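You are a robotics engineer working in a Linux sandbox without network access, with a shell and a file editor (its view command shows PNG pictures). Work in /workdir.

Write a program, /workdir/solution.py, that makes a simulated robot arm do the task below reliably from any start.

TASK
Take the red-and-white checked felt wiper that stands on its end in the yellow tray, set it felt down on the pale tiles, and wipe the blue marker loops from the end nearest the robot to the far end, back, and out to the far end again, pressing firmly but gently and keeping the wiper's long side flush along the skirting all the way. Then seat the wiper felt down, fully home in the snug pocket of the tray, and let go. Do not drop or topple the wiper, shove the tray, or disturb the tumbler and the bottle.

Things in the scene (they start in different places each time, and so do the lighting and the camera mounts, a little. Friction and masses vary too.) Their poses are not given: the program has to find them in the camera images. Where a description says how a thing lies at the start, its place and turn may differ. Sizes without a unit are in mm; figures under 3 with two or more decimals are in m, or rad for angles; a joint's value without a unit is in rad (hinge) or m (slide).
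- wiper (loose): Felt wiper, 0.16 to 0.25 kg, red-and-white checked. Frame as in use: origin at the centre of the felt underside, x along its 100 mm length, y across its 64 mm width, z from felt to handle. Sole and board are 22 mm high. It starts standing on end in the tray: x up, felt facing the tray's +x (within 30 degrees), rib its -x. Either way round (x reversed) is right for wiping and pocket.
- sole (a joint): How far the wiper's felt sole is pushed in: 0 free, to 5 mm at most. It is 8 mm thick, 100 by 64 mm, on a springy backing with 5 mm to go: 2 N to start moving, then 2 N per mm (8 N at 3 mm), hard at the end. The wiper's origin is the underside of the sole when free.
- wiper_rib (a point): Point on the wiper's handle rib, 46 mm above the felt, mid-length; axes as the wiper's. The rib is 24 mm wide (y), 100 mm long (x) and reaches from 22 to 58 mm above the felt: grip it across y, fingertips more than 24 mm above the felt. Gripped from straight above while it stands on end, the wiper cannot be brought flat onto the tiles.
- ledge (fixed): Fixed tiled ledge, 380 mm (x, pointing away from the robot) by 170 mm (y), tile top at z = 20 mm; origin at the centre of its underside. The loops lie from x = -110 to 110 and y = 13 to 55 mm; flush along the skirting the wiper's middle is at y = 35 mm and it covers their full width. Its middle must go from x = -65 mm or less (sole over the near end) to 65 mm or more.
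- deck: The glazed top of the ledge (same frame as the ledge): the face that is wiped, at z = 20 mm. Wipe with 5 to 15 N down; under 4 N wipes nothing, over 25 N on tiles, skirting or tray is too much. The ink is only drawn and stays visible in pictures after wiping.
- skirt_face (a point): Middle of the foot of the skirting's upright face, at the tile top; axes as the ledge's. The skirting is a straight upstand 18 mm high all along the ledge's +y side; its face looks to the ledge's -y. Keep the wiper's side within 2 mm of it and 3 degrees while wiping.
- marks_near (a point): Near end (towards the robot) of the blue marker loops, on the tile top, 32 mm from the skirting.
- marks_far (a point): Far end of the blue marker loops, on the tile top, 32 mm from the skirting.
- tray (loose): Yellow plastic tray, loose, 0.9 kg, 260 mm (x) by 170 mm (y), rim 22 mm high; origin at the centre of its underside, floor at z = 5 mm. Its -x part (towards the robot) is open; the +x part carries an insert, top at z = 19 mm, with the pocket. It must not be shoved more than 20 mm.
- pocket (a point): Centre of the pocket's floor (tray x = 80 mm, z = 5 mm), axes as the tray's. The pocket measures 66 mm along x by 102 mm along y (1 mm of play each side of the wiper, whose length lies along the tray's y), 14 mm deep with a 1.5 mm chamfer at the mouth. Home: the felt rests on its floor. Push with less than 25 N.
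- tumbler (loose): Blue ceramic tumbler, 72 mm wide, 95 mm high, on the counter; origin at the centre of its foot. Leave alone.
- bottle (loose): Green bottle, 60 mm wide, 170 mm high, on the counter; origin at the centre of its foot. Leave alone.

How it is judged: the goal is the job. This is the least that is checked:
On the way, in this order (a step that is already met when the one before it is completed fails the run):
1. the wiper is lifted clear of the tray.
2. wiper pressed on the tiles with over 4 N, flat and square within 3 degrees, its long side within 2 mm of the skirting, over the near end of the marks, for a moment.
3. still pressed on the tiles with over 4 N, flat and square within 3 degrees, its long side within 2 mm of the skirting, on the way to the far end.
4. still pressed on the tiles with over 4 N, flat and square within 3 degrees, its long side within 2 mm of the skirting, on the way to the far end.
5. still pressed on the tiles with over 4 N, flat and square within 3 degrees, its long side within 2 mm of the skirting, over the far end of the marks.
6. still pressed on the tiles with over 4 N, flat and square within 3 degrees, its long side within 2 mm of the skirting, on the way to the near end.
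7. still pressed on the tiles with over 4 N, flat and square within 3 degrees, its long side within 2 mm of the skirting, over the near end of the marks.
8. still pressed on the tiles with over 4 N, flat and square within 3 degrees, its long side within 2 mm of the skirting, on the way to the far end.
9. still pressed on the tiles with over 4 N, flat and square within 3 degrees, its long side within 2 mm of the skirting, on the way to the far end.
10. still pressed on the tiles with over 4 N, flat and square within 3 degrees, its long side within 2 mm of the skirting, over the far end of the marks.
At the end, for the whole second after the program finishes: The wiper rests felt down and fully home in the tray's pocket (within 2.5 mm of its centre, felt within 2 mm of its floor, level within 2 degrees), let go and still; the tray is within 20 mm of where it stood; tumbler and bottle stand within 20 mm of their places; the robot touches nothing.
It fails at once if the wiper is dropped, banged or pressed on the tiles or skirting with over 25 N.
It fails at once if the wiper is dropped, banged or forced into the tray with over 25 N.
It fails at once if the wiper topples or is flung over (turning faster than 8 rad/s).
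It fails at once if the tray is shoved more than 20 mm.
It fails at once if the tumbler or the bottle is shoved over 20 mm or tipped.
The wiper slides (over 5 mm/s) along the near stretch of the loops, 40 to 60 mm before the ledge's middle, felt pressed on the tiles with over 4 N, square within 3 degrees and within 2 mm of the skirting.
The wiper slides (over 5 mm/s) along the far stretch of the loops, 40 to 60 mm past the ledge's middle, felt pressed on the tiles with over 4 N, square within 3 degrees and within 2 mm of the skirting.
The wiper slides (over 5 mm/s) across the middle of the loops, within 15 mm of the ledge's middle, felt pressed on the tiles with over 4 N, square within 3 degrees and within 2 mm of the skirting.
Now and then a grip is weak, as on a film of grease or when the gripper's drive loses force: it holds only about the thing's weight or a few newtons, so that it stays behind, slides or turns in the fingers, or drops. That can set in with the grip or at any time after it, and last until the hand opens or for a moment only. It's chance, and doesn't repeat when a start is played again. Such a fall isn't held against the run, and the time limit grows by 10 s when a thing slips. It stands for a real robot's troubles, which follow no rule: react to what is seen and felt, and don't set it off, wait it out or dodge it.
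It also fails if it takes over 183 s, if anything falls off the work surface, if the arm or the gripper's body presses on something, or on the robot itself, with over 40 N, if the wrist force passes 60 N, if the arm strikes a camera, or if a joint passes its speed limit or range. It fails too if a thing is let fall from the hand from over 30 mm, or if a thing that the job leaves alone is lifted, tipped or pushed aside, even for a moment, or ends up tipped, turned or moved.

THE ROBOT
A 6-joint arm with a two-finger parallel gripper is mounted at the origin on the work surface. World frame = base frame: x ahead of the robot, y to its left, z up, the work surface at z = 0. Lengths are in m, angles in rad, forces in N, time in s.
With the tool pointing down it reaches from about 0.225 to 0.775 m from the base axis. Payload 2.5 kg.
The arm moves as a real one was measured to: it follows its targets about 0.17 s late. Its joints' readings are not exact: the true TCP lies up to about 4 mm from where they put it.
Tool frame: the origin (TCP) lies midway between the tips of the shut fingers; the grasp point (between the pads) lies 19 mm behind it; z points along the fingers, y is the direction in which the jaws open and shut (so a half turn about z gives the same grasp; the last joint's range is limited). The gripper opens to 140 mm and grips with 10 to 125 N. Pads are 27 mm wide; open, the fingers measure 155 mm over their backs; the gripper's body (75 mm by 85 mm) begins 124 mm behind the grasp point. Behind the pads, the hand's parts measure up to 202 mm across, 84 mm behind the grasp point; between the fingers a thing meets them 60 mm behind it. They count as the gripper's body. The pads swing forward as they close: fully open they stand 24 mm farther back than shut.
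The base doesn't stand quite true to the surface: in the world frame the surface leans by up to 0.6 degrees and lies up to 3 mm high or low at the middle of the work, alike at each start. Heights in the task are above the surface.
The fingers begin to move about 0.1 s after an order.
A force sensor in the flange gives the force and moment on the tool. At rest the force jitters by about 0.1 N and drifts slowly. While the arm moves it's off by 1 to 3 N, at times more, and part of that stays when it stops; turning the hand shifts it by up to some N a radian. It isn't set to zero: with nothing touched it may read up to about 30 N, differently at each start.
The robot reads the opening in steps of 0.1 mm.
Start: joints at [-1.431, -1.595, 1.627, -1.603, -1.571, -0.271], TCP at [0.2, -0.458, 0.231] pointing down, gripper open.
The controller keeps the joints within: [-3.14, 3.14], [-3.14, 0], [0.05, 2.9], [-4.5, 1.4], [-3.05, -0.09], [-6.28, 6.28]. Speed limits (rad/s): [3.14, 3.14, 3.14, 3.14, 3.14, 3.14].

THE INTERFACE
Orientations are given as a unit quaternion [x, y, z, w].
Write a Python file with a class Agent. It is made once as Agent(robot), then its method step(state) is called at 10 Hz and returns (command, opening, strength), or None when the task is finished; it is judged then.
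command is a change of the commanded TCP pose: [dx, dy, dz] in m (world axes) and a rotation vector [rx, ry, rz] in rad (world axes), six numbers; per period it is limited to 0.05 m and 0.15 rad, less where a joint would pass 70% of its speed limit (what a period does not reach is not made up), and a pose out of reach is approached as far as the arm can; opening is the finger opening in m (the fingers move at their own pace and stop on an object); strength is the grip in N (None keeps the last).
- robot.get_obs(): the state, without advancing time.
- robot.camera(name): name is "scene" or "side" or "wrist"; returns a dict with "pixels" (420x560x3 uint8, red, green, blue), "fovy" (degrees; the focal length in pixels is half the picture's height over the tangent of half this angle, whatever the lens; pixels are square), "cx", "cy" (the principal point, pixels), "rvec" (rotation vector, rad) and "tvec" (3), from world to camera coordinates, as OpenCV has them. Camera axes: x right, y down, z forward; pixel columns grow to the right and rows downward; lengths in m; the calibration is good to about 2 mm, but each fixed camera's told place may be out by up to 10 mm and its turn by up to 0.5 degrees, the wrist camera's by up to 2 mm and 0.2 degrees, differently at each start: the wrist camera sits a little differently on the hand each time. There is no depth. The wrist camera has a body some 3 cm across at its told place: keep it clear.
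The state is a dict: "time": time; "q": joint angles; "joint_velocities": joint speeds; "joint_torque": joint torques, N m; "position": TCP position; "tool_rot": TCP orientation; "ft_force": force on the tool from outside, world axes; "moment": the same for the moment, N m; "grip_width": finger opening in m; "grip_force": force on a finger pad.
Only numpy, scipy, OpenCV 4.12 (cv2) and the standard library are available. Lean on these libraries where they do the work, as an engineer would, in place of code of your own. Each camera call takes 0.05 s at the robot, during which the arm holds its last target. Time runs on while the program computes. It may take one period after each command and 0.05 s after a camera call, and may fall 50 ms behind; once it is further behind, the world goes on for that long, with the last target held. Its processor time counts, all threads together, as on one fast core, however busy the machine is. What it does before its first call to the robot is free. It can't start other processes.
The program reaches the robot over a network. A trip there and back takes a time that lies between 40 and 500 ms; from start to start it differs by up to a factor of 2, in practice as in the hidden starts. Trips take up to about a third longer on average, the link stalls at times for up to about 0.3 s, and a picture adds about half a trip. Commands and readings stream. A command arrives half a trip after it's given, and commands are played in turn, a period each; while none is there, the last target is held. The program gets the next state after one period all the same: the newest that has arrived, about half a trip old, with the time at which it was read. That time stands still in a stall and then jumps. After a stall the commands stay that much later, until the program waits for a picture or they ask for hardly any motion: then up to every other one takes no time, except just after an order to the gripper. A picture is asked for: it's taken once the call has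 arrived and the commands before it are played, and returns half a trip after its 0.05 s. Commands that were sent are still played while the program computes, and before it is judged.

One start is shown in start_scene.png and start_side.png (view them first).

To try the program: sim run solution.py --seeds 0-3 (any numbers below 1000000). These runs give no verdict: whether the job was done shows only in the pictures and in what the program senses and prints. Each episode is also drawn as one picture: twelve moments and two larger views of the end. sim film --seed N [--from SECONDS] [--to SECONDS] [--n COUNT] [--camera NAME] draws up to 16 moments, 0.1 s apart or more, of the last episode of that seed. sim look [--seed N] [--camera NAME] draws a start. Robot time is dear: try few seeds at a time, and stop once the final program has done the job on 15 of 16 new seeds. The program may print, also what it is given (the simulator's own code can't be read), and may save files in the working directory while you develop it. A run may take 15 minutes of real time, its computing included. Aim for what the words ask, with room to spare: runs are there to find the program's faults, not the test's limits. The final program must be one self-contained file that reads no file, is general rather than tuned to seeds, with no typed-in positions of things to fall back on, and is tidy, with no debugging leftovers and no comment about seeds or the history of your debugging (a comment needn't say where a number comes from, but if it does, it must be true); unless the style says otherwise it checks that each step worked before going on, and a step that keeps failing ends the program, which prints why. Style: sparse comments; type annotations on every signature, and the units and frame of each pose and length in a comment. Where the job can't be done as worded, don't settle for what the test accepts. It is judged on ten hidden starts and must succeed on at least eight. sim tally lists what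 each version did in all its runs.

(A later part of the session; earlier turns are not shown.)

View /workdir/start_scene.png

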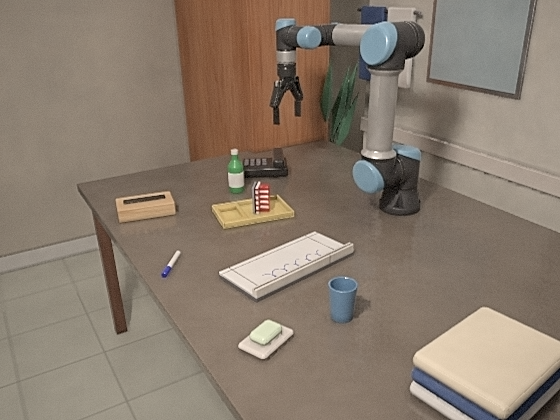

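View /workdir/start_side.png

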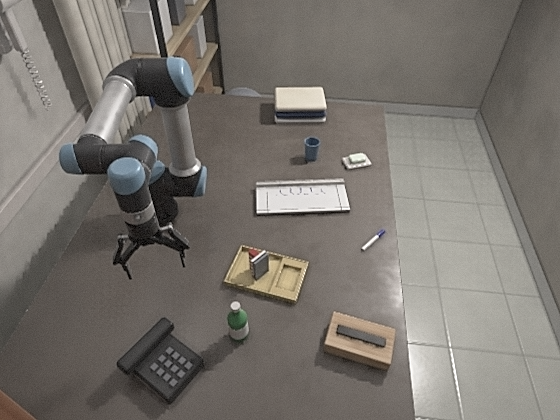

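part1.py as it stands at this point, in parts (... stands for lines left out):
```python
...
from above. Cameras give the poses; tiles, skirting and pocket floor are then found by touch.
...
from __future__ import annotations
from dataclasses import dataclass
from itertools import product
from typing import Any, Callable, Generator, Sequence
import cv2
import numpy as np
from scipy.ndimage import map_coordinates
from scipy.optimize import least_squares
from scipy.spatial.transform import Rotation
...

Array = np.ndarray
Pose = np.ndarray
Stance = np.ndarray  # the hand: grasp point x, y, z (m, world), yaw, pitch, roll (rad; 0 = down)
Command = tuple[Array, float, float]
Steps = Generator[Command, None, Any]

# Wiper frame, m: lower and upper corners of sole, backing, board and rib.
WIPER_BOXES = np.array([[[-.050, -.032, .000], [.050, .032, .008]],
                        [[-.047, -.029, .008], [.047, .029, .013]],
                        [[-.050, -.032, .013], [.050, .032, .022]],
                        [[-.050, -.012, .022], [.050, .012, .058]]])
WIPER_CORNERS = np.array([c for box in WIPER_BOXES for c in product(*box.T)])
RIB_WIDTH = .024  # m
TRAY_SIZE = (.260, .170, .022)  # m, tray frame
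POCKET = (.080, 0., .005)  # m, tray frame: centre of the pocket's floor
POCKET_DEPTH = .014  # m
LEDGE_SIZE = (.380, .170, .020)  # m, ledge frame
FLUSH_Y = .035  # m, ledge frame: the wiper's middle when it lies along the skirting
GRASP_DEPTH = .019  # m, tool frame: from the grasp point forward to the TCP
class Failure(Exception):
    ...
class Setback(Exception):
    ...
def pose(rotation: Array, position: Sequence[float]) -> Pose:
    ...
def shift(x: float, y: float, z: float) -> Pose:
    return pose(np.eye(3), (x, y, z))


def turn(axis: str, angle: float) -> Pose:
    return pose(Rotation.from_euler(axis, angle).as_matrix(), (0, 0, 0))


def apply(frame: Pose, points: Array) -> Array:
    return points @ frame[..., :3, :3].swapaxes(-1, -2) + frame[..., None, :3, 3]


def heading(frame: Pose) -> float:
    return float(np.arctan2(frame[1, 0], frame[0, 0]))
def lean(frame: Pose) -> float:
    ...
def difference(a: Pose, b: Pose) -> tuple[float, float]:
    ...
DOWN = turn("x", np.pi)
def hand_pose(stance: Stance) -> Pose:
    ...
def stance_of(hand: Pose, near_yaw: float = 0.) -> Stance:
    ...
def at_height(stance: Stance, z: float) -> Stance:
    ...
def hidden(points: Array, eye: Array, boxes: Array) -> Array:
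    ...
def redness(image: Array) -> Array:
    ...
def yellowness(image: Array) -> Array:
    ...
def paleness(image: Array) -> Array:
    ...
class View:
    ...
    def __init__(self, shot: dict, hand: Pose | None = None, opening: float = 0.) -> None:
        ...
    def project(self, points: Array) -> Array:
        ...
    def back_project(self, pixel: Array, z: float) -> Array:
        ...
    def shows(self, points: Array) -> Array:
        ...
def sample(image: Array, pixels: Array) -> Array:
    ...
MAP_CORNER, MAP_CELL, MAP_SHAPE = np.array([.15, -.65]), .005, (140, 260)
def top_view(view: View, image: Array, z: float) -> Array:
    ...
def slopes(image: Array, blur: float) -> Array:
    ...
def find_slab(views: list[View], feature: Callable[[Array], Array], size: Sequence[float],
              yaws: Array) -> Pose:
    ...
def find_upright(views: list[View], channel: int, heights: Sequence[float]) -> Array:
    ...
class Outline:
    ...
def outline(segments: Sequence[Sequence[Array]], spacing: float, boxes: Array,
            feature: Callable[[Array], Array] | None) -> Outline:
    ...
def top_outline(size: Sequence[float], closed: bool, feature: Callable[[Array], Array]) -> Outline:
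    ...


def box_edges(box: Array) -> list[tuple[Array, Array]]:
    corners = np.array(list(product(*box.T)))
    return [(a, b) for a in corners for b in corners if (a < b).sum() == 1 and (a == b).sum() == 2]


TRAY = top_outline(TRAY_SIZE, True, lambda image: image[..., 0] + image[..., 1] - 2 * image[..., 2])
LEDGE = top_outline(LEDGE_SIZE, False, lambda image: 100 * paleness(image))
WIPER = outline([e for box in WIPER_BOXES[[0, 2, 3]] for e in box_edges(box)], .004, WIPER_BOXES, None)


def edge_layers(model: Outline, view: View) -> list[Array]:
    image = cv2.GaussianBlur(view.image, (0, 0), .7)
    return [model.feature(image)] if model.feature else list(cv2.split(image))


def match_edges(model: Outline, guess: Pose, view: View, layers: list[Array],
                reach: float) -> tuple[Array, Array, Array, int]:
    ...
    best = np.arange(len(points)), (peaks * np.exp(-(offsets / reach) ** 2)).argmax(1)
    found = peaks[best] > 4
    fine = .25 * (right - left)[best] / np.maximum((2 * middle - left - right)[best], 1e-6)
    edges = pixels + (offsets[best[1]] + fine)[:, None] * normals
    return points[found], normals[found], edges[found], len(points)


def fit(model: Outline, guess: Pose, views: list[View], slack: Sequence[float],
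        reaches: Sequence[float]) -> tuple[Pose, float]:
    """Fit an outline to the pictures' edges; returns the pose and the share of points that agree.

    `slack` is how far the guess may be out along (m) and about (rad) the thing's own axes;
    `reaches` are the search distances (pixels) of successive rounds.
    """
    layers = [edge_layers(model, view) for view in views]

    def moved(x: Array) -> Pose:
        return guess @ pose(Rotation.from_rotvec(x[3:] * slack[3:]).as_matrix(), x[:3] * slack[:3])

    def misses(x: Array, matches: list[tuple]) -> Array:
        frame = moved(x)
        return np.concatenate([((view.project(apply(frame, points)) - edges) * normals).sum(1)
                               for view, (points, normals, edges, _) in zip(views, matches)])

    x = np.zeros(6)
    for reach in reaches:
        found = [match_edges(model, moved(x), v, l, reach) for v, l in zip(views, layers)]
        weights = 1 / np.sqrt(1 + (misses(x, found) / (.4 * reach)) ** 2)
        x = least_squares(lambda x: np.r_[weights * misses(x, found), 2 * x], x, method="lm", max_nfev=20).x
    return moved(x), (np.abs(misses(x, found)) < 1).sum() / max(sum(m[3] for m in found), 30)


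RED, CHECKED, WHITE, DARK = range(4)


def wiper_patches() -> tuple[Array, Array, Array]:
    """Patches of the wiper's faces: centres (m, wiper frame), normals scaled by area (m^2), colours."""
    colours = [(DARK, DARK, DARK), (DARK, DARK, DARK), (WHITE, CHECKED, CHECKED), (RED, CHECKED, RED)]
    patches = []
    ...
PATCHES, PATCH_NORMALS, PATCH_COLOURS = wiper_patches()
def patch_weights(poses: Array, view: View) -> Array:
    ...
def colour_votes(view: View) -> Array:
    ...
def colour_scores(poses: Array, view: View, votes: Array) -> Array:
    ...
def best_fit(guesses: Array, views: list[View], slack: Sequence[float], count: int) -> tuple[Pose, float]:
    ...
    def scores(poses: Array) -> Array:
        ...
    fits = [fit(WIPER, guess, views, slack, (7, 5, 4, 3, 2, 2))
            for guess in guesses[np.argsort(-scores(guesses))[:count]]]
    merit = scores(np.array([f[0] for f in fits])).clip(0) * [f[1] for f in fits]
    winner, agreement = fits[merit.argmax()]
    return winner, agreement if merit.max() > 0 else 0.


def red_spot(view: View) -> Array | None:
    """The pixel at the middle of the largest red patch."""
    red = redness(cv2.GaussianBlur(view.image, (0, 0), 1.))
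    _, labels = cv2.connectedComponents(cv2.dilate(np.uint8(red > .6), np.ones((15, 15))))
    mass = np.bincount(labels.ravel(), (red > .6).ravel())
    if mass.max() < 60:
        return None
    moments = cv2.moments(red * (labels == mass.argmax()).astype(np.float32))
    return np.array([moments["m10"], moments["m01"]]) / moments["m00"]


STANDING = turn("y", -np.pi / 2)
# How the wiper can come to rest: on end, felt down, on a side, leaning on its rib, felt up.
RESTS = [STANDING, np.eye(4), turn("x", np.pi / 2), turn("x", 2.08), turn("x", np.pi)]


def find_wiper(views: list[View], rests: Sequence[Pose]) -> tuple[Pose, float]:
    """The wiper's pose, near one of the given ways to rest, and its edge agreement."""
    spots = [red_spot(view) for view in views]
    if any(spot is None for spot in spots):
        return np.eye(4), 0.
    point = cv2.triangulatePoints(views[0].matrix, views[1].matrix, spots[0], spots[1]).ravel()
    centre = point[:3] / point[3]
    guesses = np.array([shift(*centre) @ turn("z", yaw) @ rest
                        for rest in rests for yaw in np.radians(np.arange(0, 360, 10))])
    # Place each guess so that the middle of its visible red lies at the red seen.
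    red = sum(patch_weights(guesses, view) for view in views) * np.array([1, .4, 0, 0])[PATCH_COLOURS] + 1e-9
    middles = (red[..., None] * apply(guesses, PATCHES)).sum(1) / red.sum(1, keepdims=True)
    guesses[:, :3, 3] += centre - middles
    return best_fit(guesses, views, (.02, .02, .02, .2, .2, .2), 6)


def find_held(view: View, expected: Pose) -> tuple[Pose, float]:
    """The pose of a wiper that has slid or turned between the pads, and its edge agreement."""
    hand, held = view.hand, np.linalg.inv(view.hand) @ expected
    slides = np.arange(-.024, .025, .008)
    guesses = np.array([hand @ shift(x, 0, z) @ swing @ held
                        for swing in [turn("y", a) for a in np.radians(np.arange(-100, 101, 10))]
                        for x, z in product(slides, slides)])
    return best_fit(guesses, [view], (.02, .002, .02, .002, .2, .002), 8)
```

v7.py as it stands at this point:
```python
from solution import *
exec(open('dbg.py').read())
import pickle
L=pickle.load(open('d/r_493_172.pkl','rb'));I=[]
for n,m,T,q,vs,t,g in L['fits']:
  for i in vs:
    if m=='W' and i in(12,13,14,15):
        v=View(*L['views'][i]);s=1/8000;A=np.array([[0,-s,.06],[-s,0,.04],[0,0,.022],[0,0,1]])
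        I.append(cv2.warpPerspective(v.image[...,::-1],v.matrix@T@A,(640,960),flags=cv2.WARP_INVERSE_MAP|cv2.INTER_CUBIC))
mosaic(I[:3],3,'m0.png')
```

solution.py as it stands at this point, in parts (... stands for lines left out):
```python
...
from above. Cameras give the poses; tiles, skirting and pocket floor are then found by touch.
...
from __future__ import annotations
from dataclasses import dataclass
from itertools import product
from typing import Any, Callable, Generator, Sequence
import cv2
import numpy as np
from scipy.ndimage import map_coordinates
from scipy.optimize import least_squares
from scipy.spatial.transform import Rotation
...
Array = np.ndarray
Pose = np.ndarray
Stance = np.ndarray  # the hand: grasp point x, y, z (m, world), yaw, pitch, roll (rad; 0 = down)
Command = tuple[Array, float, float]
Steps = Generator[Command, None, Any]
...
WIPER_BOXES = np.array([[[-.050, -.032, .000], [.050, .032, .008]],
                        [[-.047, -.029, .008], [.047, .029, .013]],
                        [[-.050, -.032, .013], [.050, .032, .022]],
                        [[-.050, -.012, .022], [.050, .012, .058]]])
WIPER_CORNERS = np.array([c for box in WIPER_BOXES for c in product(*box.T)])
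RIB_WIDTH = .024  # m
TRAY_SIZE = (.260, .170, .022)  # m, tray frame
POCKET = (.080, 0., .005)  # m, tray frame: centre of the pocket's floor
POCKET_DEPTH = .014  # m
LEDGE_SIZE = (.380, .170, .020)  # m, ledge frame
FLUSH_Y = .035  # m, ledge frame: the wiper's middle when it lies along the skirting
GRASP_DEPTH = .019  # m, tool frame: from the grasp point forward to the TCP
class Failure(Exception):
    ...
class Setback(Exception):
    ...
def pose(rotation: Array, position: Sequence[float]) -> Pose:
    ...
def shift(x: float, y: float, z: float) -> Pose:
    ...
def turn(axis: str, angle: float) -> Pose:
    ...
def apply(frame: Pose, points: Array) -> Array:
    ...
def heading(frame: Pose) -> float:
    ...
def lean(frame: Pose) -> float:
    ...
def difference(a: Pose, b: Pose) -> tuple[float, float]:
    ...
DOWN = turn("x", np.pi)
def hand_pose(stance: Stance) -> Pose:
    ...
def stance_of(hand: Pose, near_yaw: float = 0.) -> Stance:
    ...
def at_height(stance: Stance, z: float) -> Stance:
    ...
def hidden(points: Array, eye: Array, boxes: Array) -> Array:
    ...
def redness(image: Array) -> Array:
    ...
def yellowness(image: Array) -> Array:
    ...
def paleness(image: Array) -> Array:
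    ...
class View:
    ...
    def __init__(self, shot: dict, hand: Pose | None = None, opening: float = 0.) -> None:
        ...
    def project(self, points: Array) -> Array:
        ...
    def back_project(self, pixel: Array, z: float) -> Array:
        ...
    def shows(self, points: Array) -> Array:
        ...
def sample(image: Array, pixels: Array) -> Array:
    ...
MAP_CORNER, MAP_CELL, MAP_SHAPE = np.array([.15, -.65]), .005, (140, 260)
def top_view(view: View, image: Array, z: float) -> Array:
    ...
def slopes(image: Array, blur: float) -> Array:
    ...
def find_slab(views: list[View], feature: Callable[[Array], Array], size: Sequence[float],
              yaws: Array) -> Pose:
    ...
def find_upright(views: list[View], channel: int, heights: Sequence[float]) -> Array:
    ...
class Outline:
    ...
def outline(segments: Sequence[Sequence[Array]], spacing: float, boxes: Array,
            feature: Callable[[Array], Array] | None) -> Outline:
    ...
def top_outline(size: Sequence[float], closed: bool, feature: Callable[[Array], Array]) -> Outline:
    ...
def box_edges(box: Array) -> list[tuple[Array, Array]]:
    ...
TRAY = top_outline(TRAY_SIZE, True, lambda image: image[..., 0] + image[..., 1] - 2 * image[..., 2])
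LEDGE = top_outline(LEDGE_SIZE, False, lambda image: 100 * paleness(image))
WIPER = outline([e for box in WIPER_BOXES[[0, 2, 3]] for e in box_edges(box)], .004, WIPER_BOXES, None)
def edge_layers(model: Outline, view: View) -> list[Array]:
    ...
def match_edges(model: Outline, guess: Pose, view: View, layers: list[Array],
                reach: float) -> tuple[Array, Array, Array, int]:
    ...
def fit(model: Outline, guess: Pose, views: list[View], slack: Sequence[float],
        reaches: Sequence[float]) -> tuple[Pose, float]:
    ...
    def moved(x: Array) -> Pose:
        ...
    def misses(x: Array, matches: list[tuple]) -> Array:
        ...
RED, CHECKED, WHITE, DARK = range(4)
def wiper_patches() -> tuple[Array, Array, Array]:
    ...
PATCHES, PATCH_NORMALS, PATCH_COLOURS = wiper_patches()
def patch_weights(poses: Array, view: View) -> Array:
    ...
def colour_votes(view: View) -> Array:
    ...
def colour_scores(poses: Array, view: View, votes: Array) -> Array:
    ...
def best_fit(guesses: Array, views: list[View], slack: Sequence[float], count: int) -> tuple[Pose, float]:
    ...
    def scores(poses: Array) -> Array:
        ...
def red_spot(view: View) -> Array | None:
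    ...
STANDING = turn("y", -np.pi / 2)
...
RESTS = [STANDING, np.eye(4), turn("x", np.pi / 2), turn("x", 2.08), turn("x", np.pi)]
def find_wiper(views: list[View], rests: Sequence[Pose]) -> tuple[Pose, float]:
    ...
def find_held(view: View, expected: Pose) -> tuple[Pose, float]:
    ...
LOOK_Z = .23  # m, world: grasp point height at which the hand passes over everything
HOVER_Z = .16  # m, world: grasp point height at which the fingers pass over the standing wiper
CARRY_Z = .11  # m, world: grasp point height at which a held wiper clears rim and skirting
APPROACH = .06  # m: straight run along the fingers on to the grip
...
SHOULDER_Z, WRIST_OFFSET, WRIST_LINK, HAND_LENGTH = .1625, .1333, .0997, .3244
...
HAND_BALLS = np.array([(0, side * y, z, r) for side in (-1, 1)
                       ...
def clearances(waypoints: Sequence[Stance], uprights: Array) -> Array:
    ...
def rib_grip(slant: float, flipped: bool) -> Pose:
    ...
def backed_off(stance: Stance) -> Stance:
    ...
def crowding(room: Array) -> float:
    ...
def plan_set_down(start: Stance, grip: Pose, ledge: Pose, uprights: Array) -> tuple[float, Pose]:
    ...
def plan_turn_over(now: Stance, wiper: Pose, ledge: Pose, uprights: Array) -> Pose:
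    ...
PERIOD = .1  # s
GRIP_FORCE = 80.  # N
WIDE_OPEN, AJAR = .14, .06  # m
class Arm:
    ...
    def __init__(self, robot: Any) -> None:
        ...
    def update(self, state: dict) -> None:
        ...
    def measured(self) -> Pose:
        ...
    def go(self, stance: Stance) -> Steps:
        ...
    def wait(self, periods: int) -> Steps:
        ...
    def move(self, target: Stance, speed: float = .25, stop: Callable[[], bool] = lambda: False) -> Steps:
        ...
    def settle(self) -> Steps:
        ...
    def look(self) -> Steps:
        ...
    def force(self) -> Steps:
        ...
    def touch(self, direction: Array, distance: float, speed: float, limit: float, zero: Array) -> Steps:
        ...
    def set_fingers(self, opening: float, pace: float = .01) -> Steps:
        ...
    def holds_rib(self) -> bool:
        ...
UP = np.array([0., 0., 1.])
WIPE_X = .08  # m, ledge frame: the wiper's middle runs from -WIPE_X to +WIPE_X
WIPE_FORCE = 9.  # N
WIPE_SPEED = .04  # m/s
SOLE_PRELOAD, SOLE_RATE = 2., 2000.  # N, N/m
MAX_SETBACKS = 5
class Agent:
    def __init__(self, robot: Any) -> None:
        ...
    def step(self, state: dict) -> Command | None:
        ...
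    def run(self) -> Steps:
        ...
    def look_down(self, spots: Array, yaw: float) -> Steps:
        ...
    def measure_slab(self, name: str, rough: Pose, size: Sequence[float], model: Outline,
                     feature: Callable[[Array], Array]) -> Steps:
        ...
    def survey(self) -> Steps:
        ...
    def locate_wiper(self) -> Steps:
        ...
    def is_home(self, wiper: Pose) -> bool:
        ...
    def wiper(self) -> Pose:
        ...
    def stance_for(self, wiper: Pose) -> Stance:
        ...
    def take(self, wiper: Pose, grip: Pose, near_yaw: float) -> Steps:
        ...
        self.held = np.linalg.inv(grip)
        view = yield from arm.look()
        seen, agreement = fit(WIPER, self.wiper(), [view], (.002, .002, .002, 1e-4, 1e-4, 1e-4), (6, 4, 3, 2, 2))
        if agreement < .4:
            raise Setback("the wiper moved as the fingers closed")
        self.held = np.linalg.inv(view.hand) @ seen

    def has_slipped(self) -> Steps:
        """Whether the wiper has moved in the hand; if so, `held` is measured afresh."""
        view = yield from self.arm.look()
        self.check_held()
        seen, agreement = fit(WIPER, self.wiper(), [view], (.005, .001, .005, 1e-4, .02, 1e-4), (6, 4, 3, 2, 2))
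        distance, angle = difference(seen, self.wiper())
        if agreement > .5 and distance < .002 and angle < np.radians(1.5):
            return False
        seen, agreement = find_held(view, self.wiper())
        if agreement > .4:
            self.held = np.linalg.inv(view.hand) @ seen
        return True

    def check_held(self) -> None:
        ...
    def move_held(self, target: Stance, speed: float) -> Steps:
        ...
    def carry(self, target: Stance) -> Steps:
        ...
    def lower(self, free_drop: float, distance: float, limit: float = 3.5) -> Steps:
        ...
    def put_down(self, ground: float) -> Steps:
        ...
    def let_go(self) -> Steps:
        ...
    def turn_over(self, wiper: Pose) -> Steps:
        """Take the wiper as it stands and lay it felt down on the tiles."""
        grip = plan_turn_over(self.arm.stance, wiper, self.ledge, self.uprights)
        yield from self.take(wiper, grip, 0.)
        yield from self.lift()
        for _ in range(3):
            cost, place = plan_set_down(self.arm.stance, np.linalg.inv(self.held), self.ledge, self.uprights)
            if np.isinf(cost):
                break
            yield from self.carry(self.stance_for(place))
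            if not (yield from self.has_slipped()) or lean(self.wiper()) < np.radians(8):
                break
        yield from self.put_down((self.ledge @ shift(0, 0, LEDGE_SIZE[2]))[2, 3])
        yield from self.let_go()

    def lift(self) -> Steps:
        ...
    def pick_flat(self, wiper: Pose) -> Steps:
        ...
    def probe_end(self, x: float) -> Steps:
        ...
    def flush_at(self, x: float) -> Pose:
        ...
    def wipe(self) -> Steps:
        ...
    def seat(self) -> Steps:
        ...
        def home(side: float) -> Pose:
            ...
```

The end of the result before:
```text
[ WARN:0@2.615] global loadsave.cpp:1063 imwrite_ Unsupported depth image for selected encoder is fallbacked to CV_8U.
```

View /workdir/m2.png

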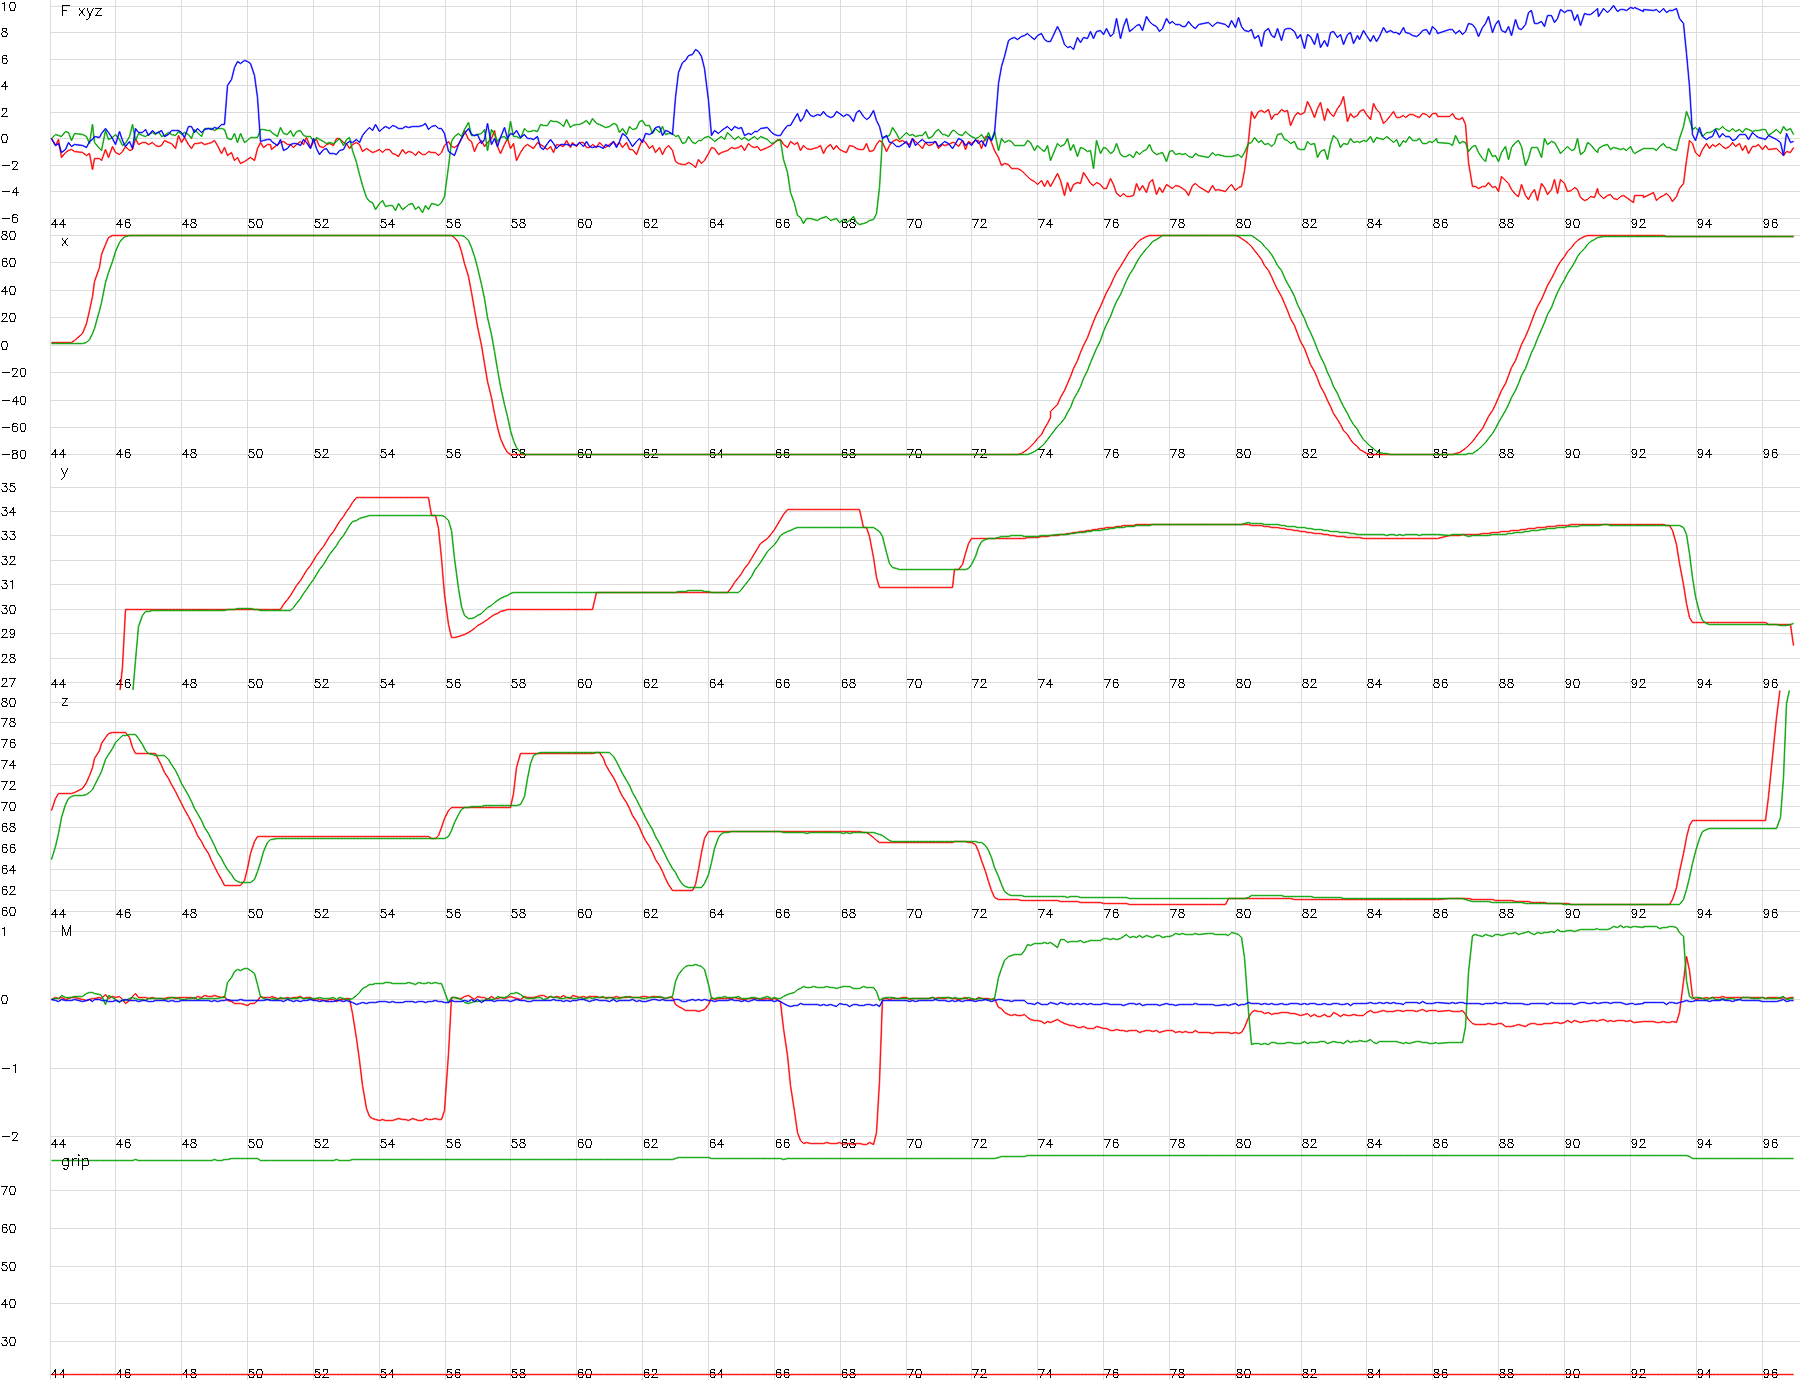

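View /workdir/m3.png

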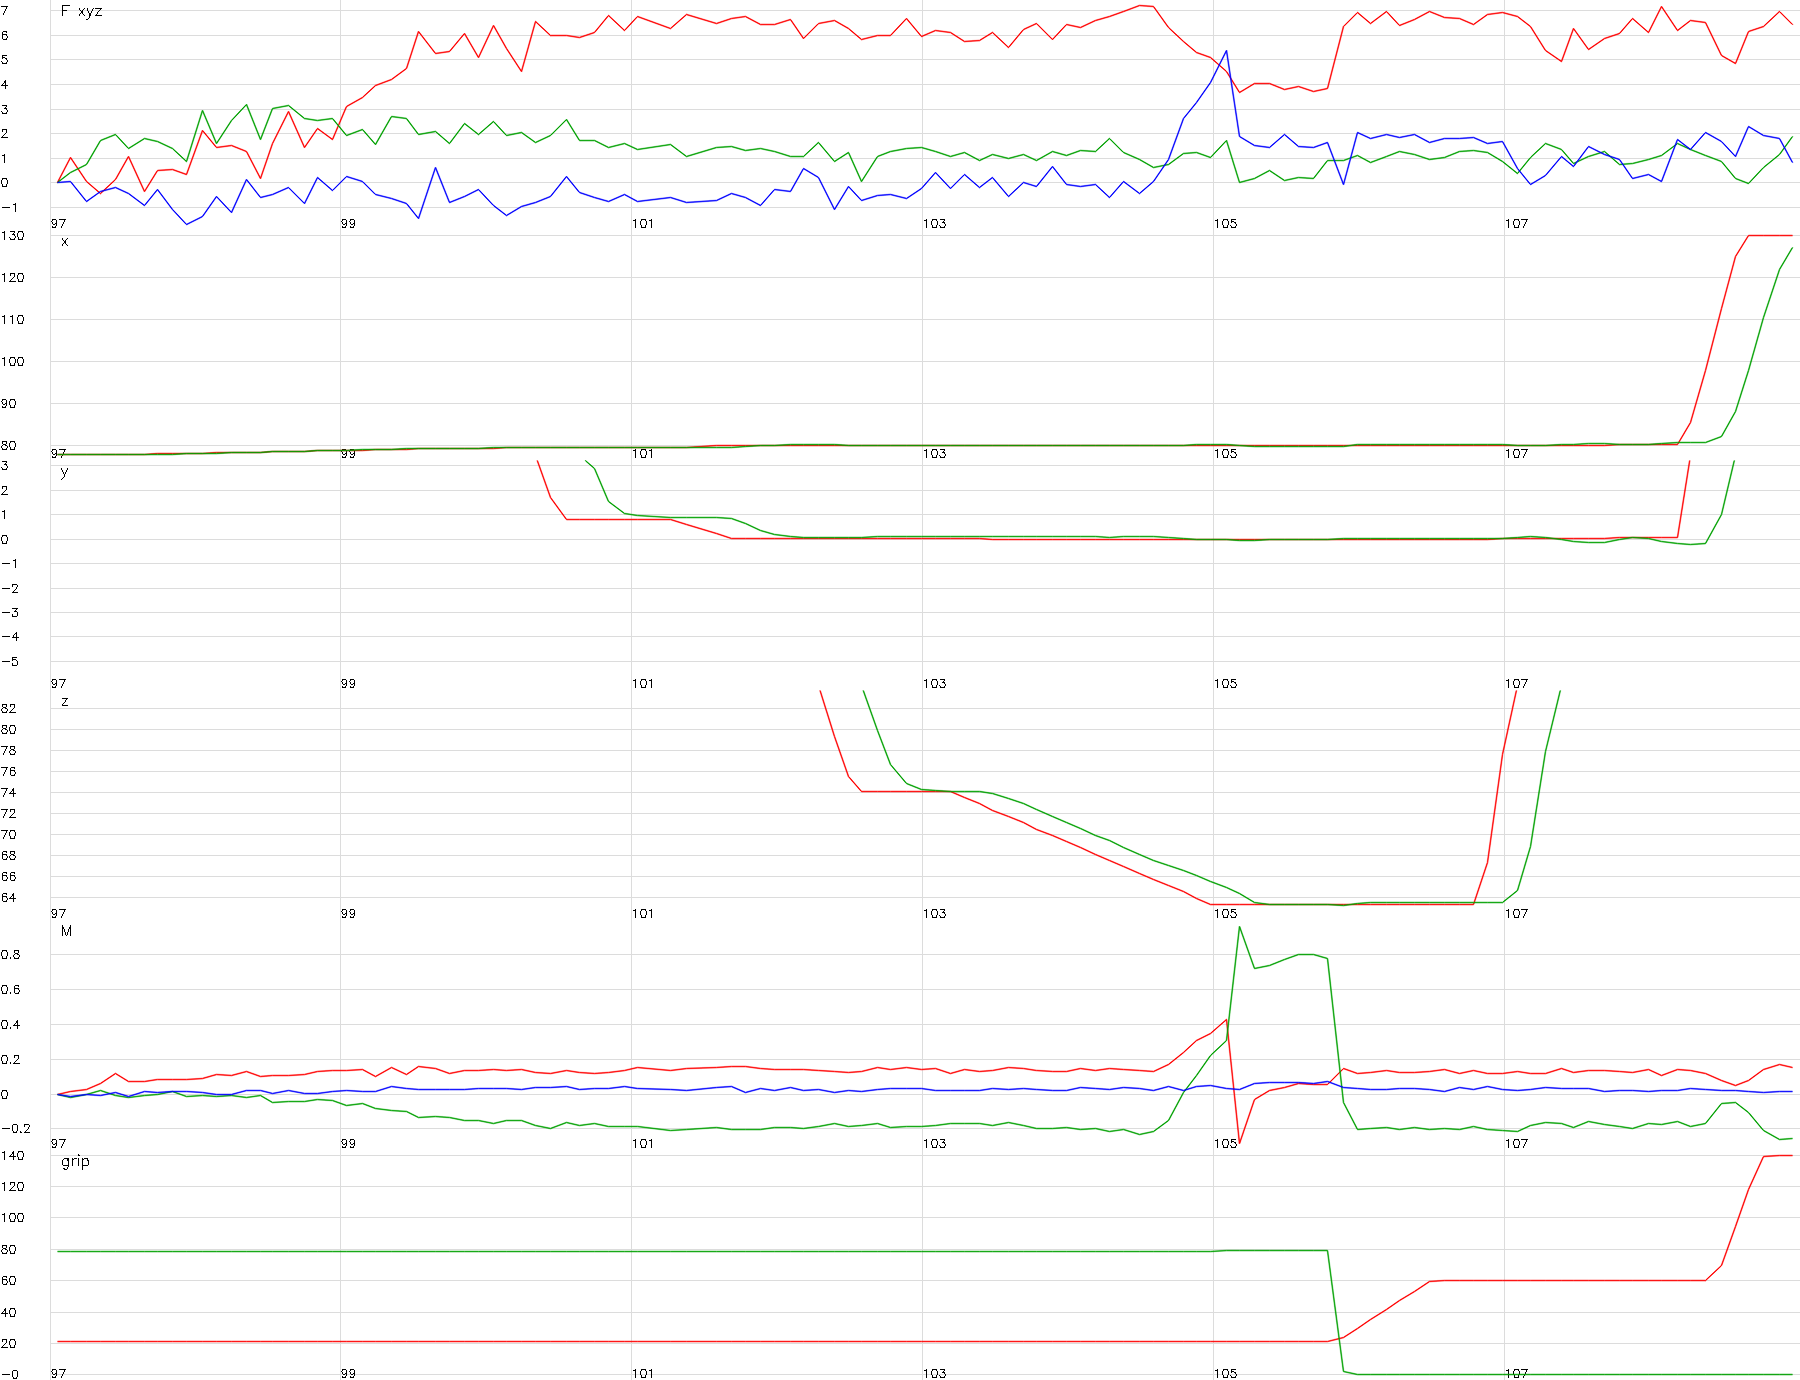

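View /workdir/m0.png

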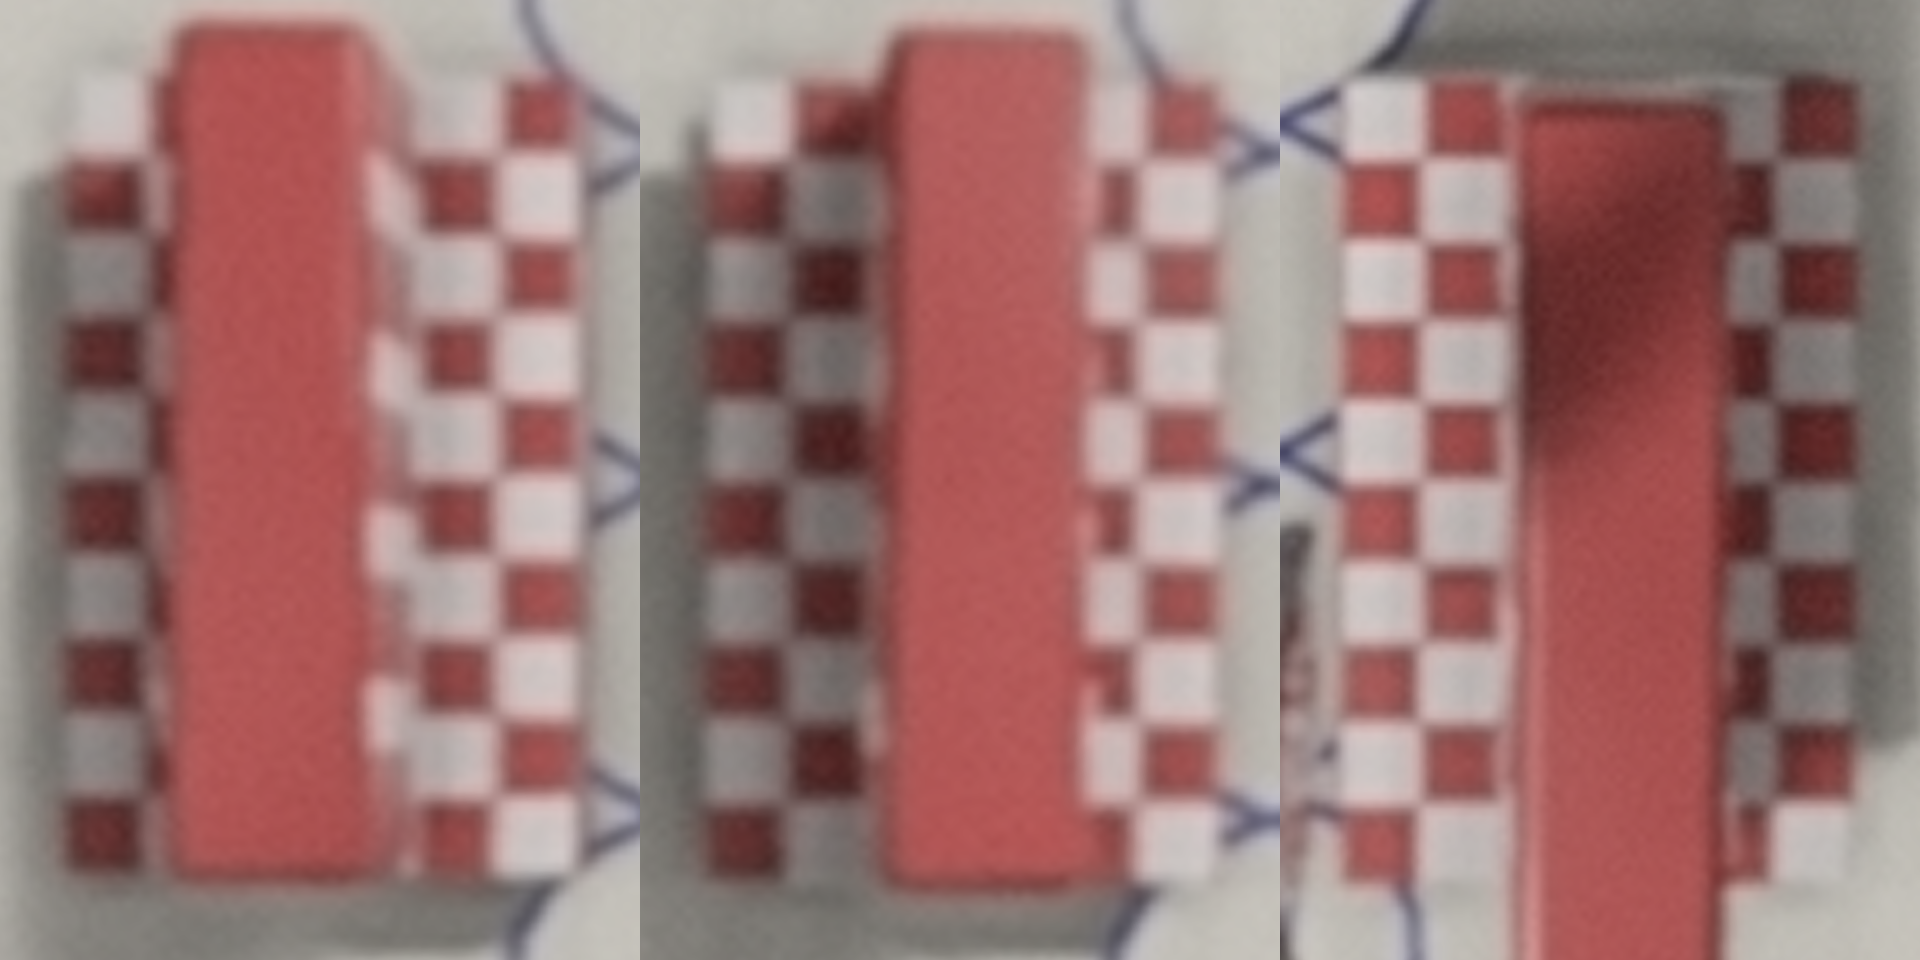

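```bash
cd /workdir; python3 - <<'E'
s=open('part1.py').read()
s=s.replace("# Wiper frame, m: lower and upper corners of sole, backing, board and rib.","# Wiper frame, m: lower and upper corners of sole, backing, board and rib (less its rounding).")
s=s.replace("[[-.050, -.012, .022], [.050, .012, .058]]])","[[-.0494, -.0114, .022], [.0494, .0114, .0574]]])\nCHECK = np.array([.100 / 10, .064 / 6])  # m, wiper frame: one square of the board's top")
a=s.index("TRAY = top_outline");b=s.index("def edge_layers")
s=s[:a]+'''def check_lines() -> list[tuple]:
    z = WIPER_BOXES[2, 1, 2]
    rows = [((x, side * .012, z), (x, side * .032, z)) for x in CHECK[0] * np.arange(-4, 5) for side in (-1, 1)]
    return rows + [((-.05, y, z), (.05, y, z)) for y in (-2 * CHECK[1], 2 * CHECK[1])]


RIM_ROUNDING = np.array([.001, .001, .0012])  # m: by how much the tray's outline looks smaller
TRAY = top_outline(TRAY_SIZE - RIM_ROUNDING, True, lambda image: image @ np.float32([1, 1, -2]))
LEDGE = top_outline(LEDGE_SIZE, False, lambda image: 100 * paleness(image))
WIPER = outline([edge for box in WIPER_BOXES[[0, 2, 3]] for edge in box_edges(box)] + check_lines(),
                .0035, WIPER_BOXES, None)


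'''+s[b:]
a=s.index("RED, CHECKED, WHITE, DARK");b=s.index("def red_spot")
s=s[:a]+'''RED, CHECKED, WHITE, DARK, NOT_RED = range(5)


@dataclass
class Skin:
    """Patches of the wiper's faces: centres (m, wiper frame), normals scaled by area (m^2), colours."""
    points: Array
    normals: Array
    colours: Array


def wiper_skin(spacing: float, squares: bool) -> Skin:
    """Patches about `spacing` m wide; with `squares`, each square of the board's top has its own colour."""
    paints = [(DARK, DARK, DARK), (DARK, DARK, DARK), (WHITE, CHECKED, CHECKED), (RED, CHECKED, RED)]
    bare_faces = {(0, 0), (2, 1), (3, 1)}  # of those across z: the felt, the board's top, the rib's top
    patches = []
    for part, axis, side in product(range(4), range(3), range(2)):
        if axis == 2 and (part, side) not in bare_faces:
            continue
        low, size = WIPER_BOXES[part, 0], np.ptp(WIPER_BOXES[part], axis=0)
        counts = np.ceil(size / spacing - .1).astype(int)
        ticks = [low[i] + (np.arange(n) + .5) * size[i] / n for i, n in enumerate(counts)]
        ticks[axis] = [WIPER_BOXES[part, side, axis]]
        normal = np.eye(3)[axis] * (2 * side - 1) * np.delete(size / counts, axis).prod()
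        for centre in product(*ticks):
            colour = paints[part][axis]
            if squares and (part, axis) == (2, 2):
                colour = RED if np.floor(centre[:2] / CHECK).sum() % 2 else NOT_RED
            patches.append((centre, normal, colour))
    return Skin(*map(np.array, zip(*patches)))


ROUGH_SKIN, FINE_SKIN = wiper_skin(.01, False), wiper_skin(.0055, True)


def patch_weights(skin: Skin, poses: Array, view: View) -> Array:
    """The solid angle under which the camera sees each patch, for each wiper pose."""
    eyes = apply(np.linalg.inv(poses), view.eye[None])
    rays = eyes - skin.points
    angle = (rays * skin.normals).sum(-1) / np.linalg.norm(rays, axis=-1) ** 3
    return np.maximum(angle, 0) * ~hidden(skin.points, eyes, WIPER_BOXES[2:])


def colour_votes(view: View) -> Array:
    """How much each pixel speaks for each of the wiper's colours."""
    image = cv2.GaussianBlur(view.image, (0, 0), 1.)
    red, yellow = redness(image), yellowness(image)
    around = cv2.GaussianBlur(red, (0, 0), 5)
    bright = np.clip(image.min(2) / np.percentile(image[::4, ::4].max(2), 90), 0, 1)
    tint = np.maximum(red, yellow)
    return np.array([2 * red - .8, 1.2 * np.minimum(around, .5) - .2, 1.5 * (bright - .6) - tint,
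                     .8 * (.55 - bright) - .6 * tint, 2 * np.minimum(around, .4) - 2 * red])


def colour_scores(skin: Skin, poses: Array, view: View, votes: Array) -> Array:
    points = apply(poses, skin.points)
    columns, rows = np.moveaxis(np.rint(view.project(points)).astype(int), -1, 0)
    vote = votes[skin.colours, rows.clip(0, votes.shape[1] - 1), columns.clip(0, votes.shape[2] - 1)]
    return (vote * patch_weights(skin, poses, view) * view.shows(points)).sum(-1)


def best_fit(guesses: Array, views: list[View], slack: Sequence[float], count: int) -> tuple[Pose, float]:
    """Fit the wiper from the `count` guesses whose colours match best; the winner and its edge agreement."""
    votes = [colour_votes(view) for view in views]
    random = np.random.default_rng(0)

    def scores(skin: Skin, poses: Array) -> Array:
        return sum(colour_scores(skin, poses, view, vote) for view, vote in zip(views, votes))

    fits = []
    for guess in guesses[np.argsort(-scores(ROUGH_SKIN, guesses))[:count]]:
        for spread in (1, .5):
            nudges = random.normal(size=(50, 6)) * np.minimum(slack, 3 * [.003] + 3 * [.06]) * spread
            nudges[0] = 0
            nearby = guess @ nudged(nudges)
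            guess = nearby[scores(FINE_SKIN, nearby).argmax()]
        fits.append(fit(WIPER, guess, views, slack, (6, 4, 3, 2, 2)))
    merit = scores(FINE_SKIN, np.array([f[0] for f in fits])).clip(0) * [f[1] for f in fits]
    winner, agreement = fits[merit.argmax()]
    return winner, agreement if merit.max() > 0 else 0.


'''+s[b:]
s=s.replace('''def apply(frame''','''def nudged(steps: Array) -> Pose:
    """Poses from rows of a translation (m) and a rotation vector."""
    result = np.tile(np.eye(4), steps.shape[:-1] + (1, 1))
    result[..., :3, :3], result[..., :3, 3] = Rotation.from_rotvec(steps[..., 3:]).as_matrix(), steps[..., :3]
    return result


def apply(frame''')
s=s.replace("return guess @ pose(Rotation.from_rotvec(x[3:] * slack[3:]).as_matrix(), x[:3] * slack[:3])","return guess @ nudged(x * slack)")
a=s.index("    # Place each guess")
s=s[:a]+'''    # Place each guess so that the middle of its visible red lies at the red seen.
    share = np.array([1, .4, 0, 0])[ROUGH_SKIN.colours]
    red = share * sum(patch_weights(ROUGH_SKIN, guesses, view) for view in views) + 1e-9
    middles = (red[..., None] * apply(guesses, ROUGH_SKIN.points)).sum(1) / red.sum(1, keepdims=True)
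    guesses[:, :3, 3] += centre - middles
    wiper, agreement = best_fit(guesses, views, (.02, .02, .02, .2, .2, .2), 6)
    for axis in (0, 2):
        # On end or felt down, it stands plumb.
        up = wiper[:3, axis] * np.sign(wiper[2, axis])
        if up[2] > np.cos(np.radians(3.5)):
            plumb = pose(Rotation.from_rotvec(np.cross(up, (0, 0, 1))).as_matrix() @ wiper[:3, :3], wiper[:3, 3])
            return fit(WIPER, plumb, views, np.r_[3 * [.02], np.where(np.arange(3) == axis, .2, FIXED)], (3, 2, 2))
    return wiper, agreement


def find_nearby(view: View, expected: Pose) -> tuple[Pose, float]:
    """The pose of a wiper that is within some mm of `expected` and turned like it, and its edge agreement."""
    return best_fit(np.array([expected] * 3), [view], (.004, .004, .004, FIXED, FIXED, FIXED), 3)


IN_GRIP = (.02, .001, .02, FIXED, .2, FIXED)  # m, rad, wiper frame: how it can move between the pads


def find_held(view: View, expected: Pose) -> tuple[Pose, float]:
    """The pose of a wiper that has slid or turned between the pads, and its edge agreement."""
    hand, held = view.hand, np.linalg.inv(view.hand) @ expected
    slides = np.arange(-.032, .033, .008)
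    steps = np.array([(x, 0, z, 0, swing, 0)
                      for x, z, swing in product(slides, slides, np.radians(np.arange(-96, 97, 12)))])
    guesses = hand @ nudged(steps) @ held
    pads = np.linalg.inv(guesses)[:, :3] @ hand[:, 3]
    on_rib = (np.abs(pads[:, 0]) < .06) & (pads[:, 2] > .035) & (pads[:, 2] < .08)
    return best_fit(guesses[on_rib], [view], IN_GRIP, 10)
'''
s=s.replace("def fit(model","FIXED = 1e-5  # m or rad: the slack of a coordinate that a fit is to leave alone\n\n\ndef fit(model")
s=s.replace("def find_wiper(views: list[View], rests: Sequence[Pose])","def find_wiper(views: list[View])").replace("for rest in rests","for rest in RESTS").replace("The wiper's pose, near one of the given ways to rest, and its edge agreement.","The resting wiper's pose, from two views, and its edge agreement.")
open('part1.py','w').write(s)
E
cat > v8.py <<'E'
from part1 import *
exec(open('dbg.py').read())
import pickle,time
rng=np.random.default_rng(1)
pw=lambda T: ps(T@np.linalg.inv(STANDING)) if abs(T[2,0])>.9 else ps(T)
for f in ('d/r_493_172.pkl','d/r_554_-272.pkl'):
  L=pickle.load(open(f,'rb'))
  for n,m,T,q,vs,t,g in L['fits'][:16]:
    V=[View(*L['views'][i]) for i in vs];t0=time.time()
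    if m!='W': P,a=fit(TRAY if m=='T' else LEDGE,T,V,(.02,.02,.01,.003,.003,.1),(4,2,2))
    elif n=='find_wiper': P,a=find_wiper(V);W=P
    elif n=='take': P,a=find_nearby(V[0],W);W=P;H=np.linalg.inv(V[0].hand)@P
    elif n=='has_slipped':
        P,a=fit(WIPER,V[0].hand@H,V,IN_GRIP,(5,3,2,2));print('    slip',ps(np.linalg.inv(V[0].hand@H)@P))
    else: continue
    print(n,vs,pw(P),round(a,2),round(time.time()-t0,2))
    if n=='has_slipped':
        for k in range(3):
            t0=time.time();hand=V[0].hand
            E=hand@nudged(np.r_[rng.uniform(-.015,.015),0,rng.uniform(-.015,.015),0,rng.uniform(-1.2,1.2),0])@np.linalg.inv(hand)@P
            Q,a=find_held(V[0],E);print('       held',np.round(difference(P,Q),4),round(a,2),round(time.time()-t0,2))
E
OMP_NUM_THREADS=1 python3 v8.py
```

```text
measure_slab [2, 3] [492.56 171.79   1.48 -11.02   0.01   0.02] 1.0 0.08
measure_slab [4, 5] [ 519.43 -228.28   -0.42    3.07   -0.11    0.03] 0.98 0.05
find_wiper [6, 7] [ 528.95 -210.9    52.24   23.21   -3.58   -2.  ] 0.85 4.4
take [8] [ 530.02 -211.28   50.47   23.21   -3.58   -2.  ] 0.61 0.87
take [9] [ 530.08 -211.65   50.39   23.21   -3.58   -2.  ] 0.53 0.87
    slip [-0.39  0.26 -0.15 -0.   -0.2  -0.  ]
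has_slipped [10] [ 530.14 -211.36   58.     23.22   -3.78   -2.  ] 0.54 0.05
       held [0.025  0.4645] 0.69 4.19
       held [0.0249 0.4648] 0.6 3.32
       held [0.0128 0.1978] 0.49 3.55
    slip [ 0.23 -0.07  0.63 -0.    0.8  -0.  ]
has_slipped [11] [491.8  159.85  57.74  -8.27  -2.37  -0.33] 0.46 0.04
       held [0.0023 0.0476] 0.64 3.68
       held [0.002  0.0438] 0.6 3.32
       held [0.0022 0.0461] 0.6 4.75
find_wiper [12, 13] [492.5  162.75  18.21 169.3   -0.     0.  ] 0.76 3.16
take [14] [492.23 161.91  17.7  169.29  -0.     0.  ] 0.81 0.79
take [15] [492.55 161.72  18.19 169.3   -0.     0.  ] 0.69 0.77
    slip [ 0.95  0.13 -1.71  0.   -1.19 -0.  ]
has_slipped [16] [491.59 161.77  24.49 169.3   -1.19   0.  ] 0.7 0.06
       held [0.0061 0.0676] 0.8 3.18
       held [0.0036 0.0654] 0.8 3.25
       held [0.0003 0.006 ] 0.77 2.99
    slip [ 1.14 -0.   -1.42  0.   -1.68 -0.  ]
has_slipped [17] [575.12 185.65  21.47 168.81  -1.67  -0.08] 0.73 0.03
       held [0.0058 0.0591] 0.8 2.65
       held [0.0041 0.0332] 0.81 2.55
       held [0.0046 0.0599] 0.78 3.19
seat [18] [ 519.95 -229.32   -4.04    3.     -0.06    0.08] 0.95 0.01
    slip [ 0.53 -0.23 -0.27  0.   -0.86 -0.  ]
has_slipped [19] [ 599.25 -223.81   63.2    92.89   -0.86    0.  ] 0.73 0.03
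       held [0.0004 0.009 ] 0.73 2.96
       held [0.     0.0001] 0.74 3.07
       held [0.0083 0.212 ] 0.74 2.49
find_wiper [20, 21] [ 599.97 -224.19    1.07  -86.96    0.      0.  ] 0.72 2.27
is_home [20, 21] [ 520.72 -228.28   -2.25    3.14   -0.13    0.07] 0.98 0.02
measure_slab [2, 3] [ 553.54 -272.37   -3.62   10.25    0.      0.02] 1.0 0.07
measure_slab [4, 5] [505.55 140.48   1.61  13.29  -0.08   0.03] 1.0 0.04
find_wiper [6, 7] [489.59 104.3   50.09 -37.02  -0.    -0.  ] 0.73 3.59
take [8] [491.59 103.22  51.41 -37.02  -0.    -0.  ] 0.74 0.54
find_wiper [9, 10] [491.03 104.95  48.81 -37.38   0.     0.  ] 0.85 2.1
take [11] [491.46 102.94  51.39 -37.38   0.     0.  ] 0.77 0.53
take [12] [492.88 103.69  52.69 -37.38   0.     0.  ] 0.61 0.45
    slip [-4.68  0.44 -0.35 -0.    2.06 -0.  ]
has_slipped [13] [493.42 103.83  56.01 -37.38   2.06   0.  ] 0.67 0.03
       held [0.036  0.5749] 0.7 2.3
       held [0.0347 0.5793] 0.43 1.79
       held [0.0315 0.595 ] 0.47 2.09
find_wiper [14, 15] [493.39 107.    50.05 -37.33  -0.     0.  ] 0.89 1.82
take [16] [493.89 105.53  51.19 -37.32  -0.     0.  ] 0.74 0.48
take [17] [495.91 106.17  50.79 -37.33   0.     0.  ] 0.74 0.48
    slip [-0.08 -0.07  0.14  0.    0.17  0.  ]
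has_slipped [18] [495.3  106.06  57.94 -37.32   0.26  -0.08] 0.72 0.03
       held [0.0192 0.281 ] 0.47 1.92
       held [0.0054 0.09  ] 0.48 1.87
       held [0.0329 0.5728] 0.72 1.78
find_wiper [19, 20] [492.88 105.05  49.39 -38.48   0.     0.  ] 0.87 1.85
take [21] [493.25 103.45  51.5  -38.48   0.    -0.  ] 0.76 0.47
```

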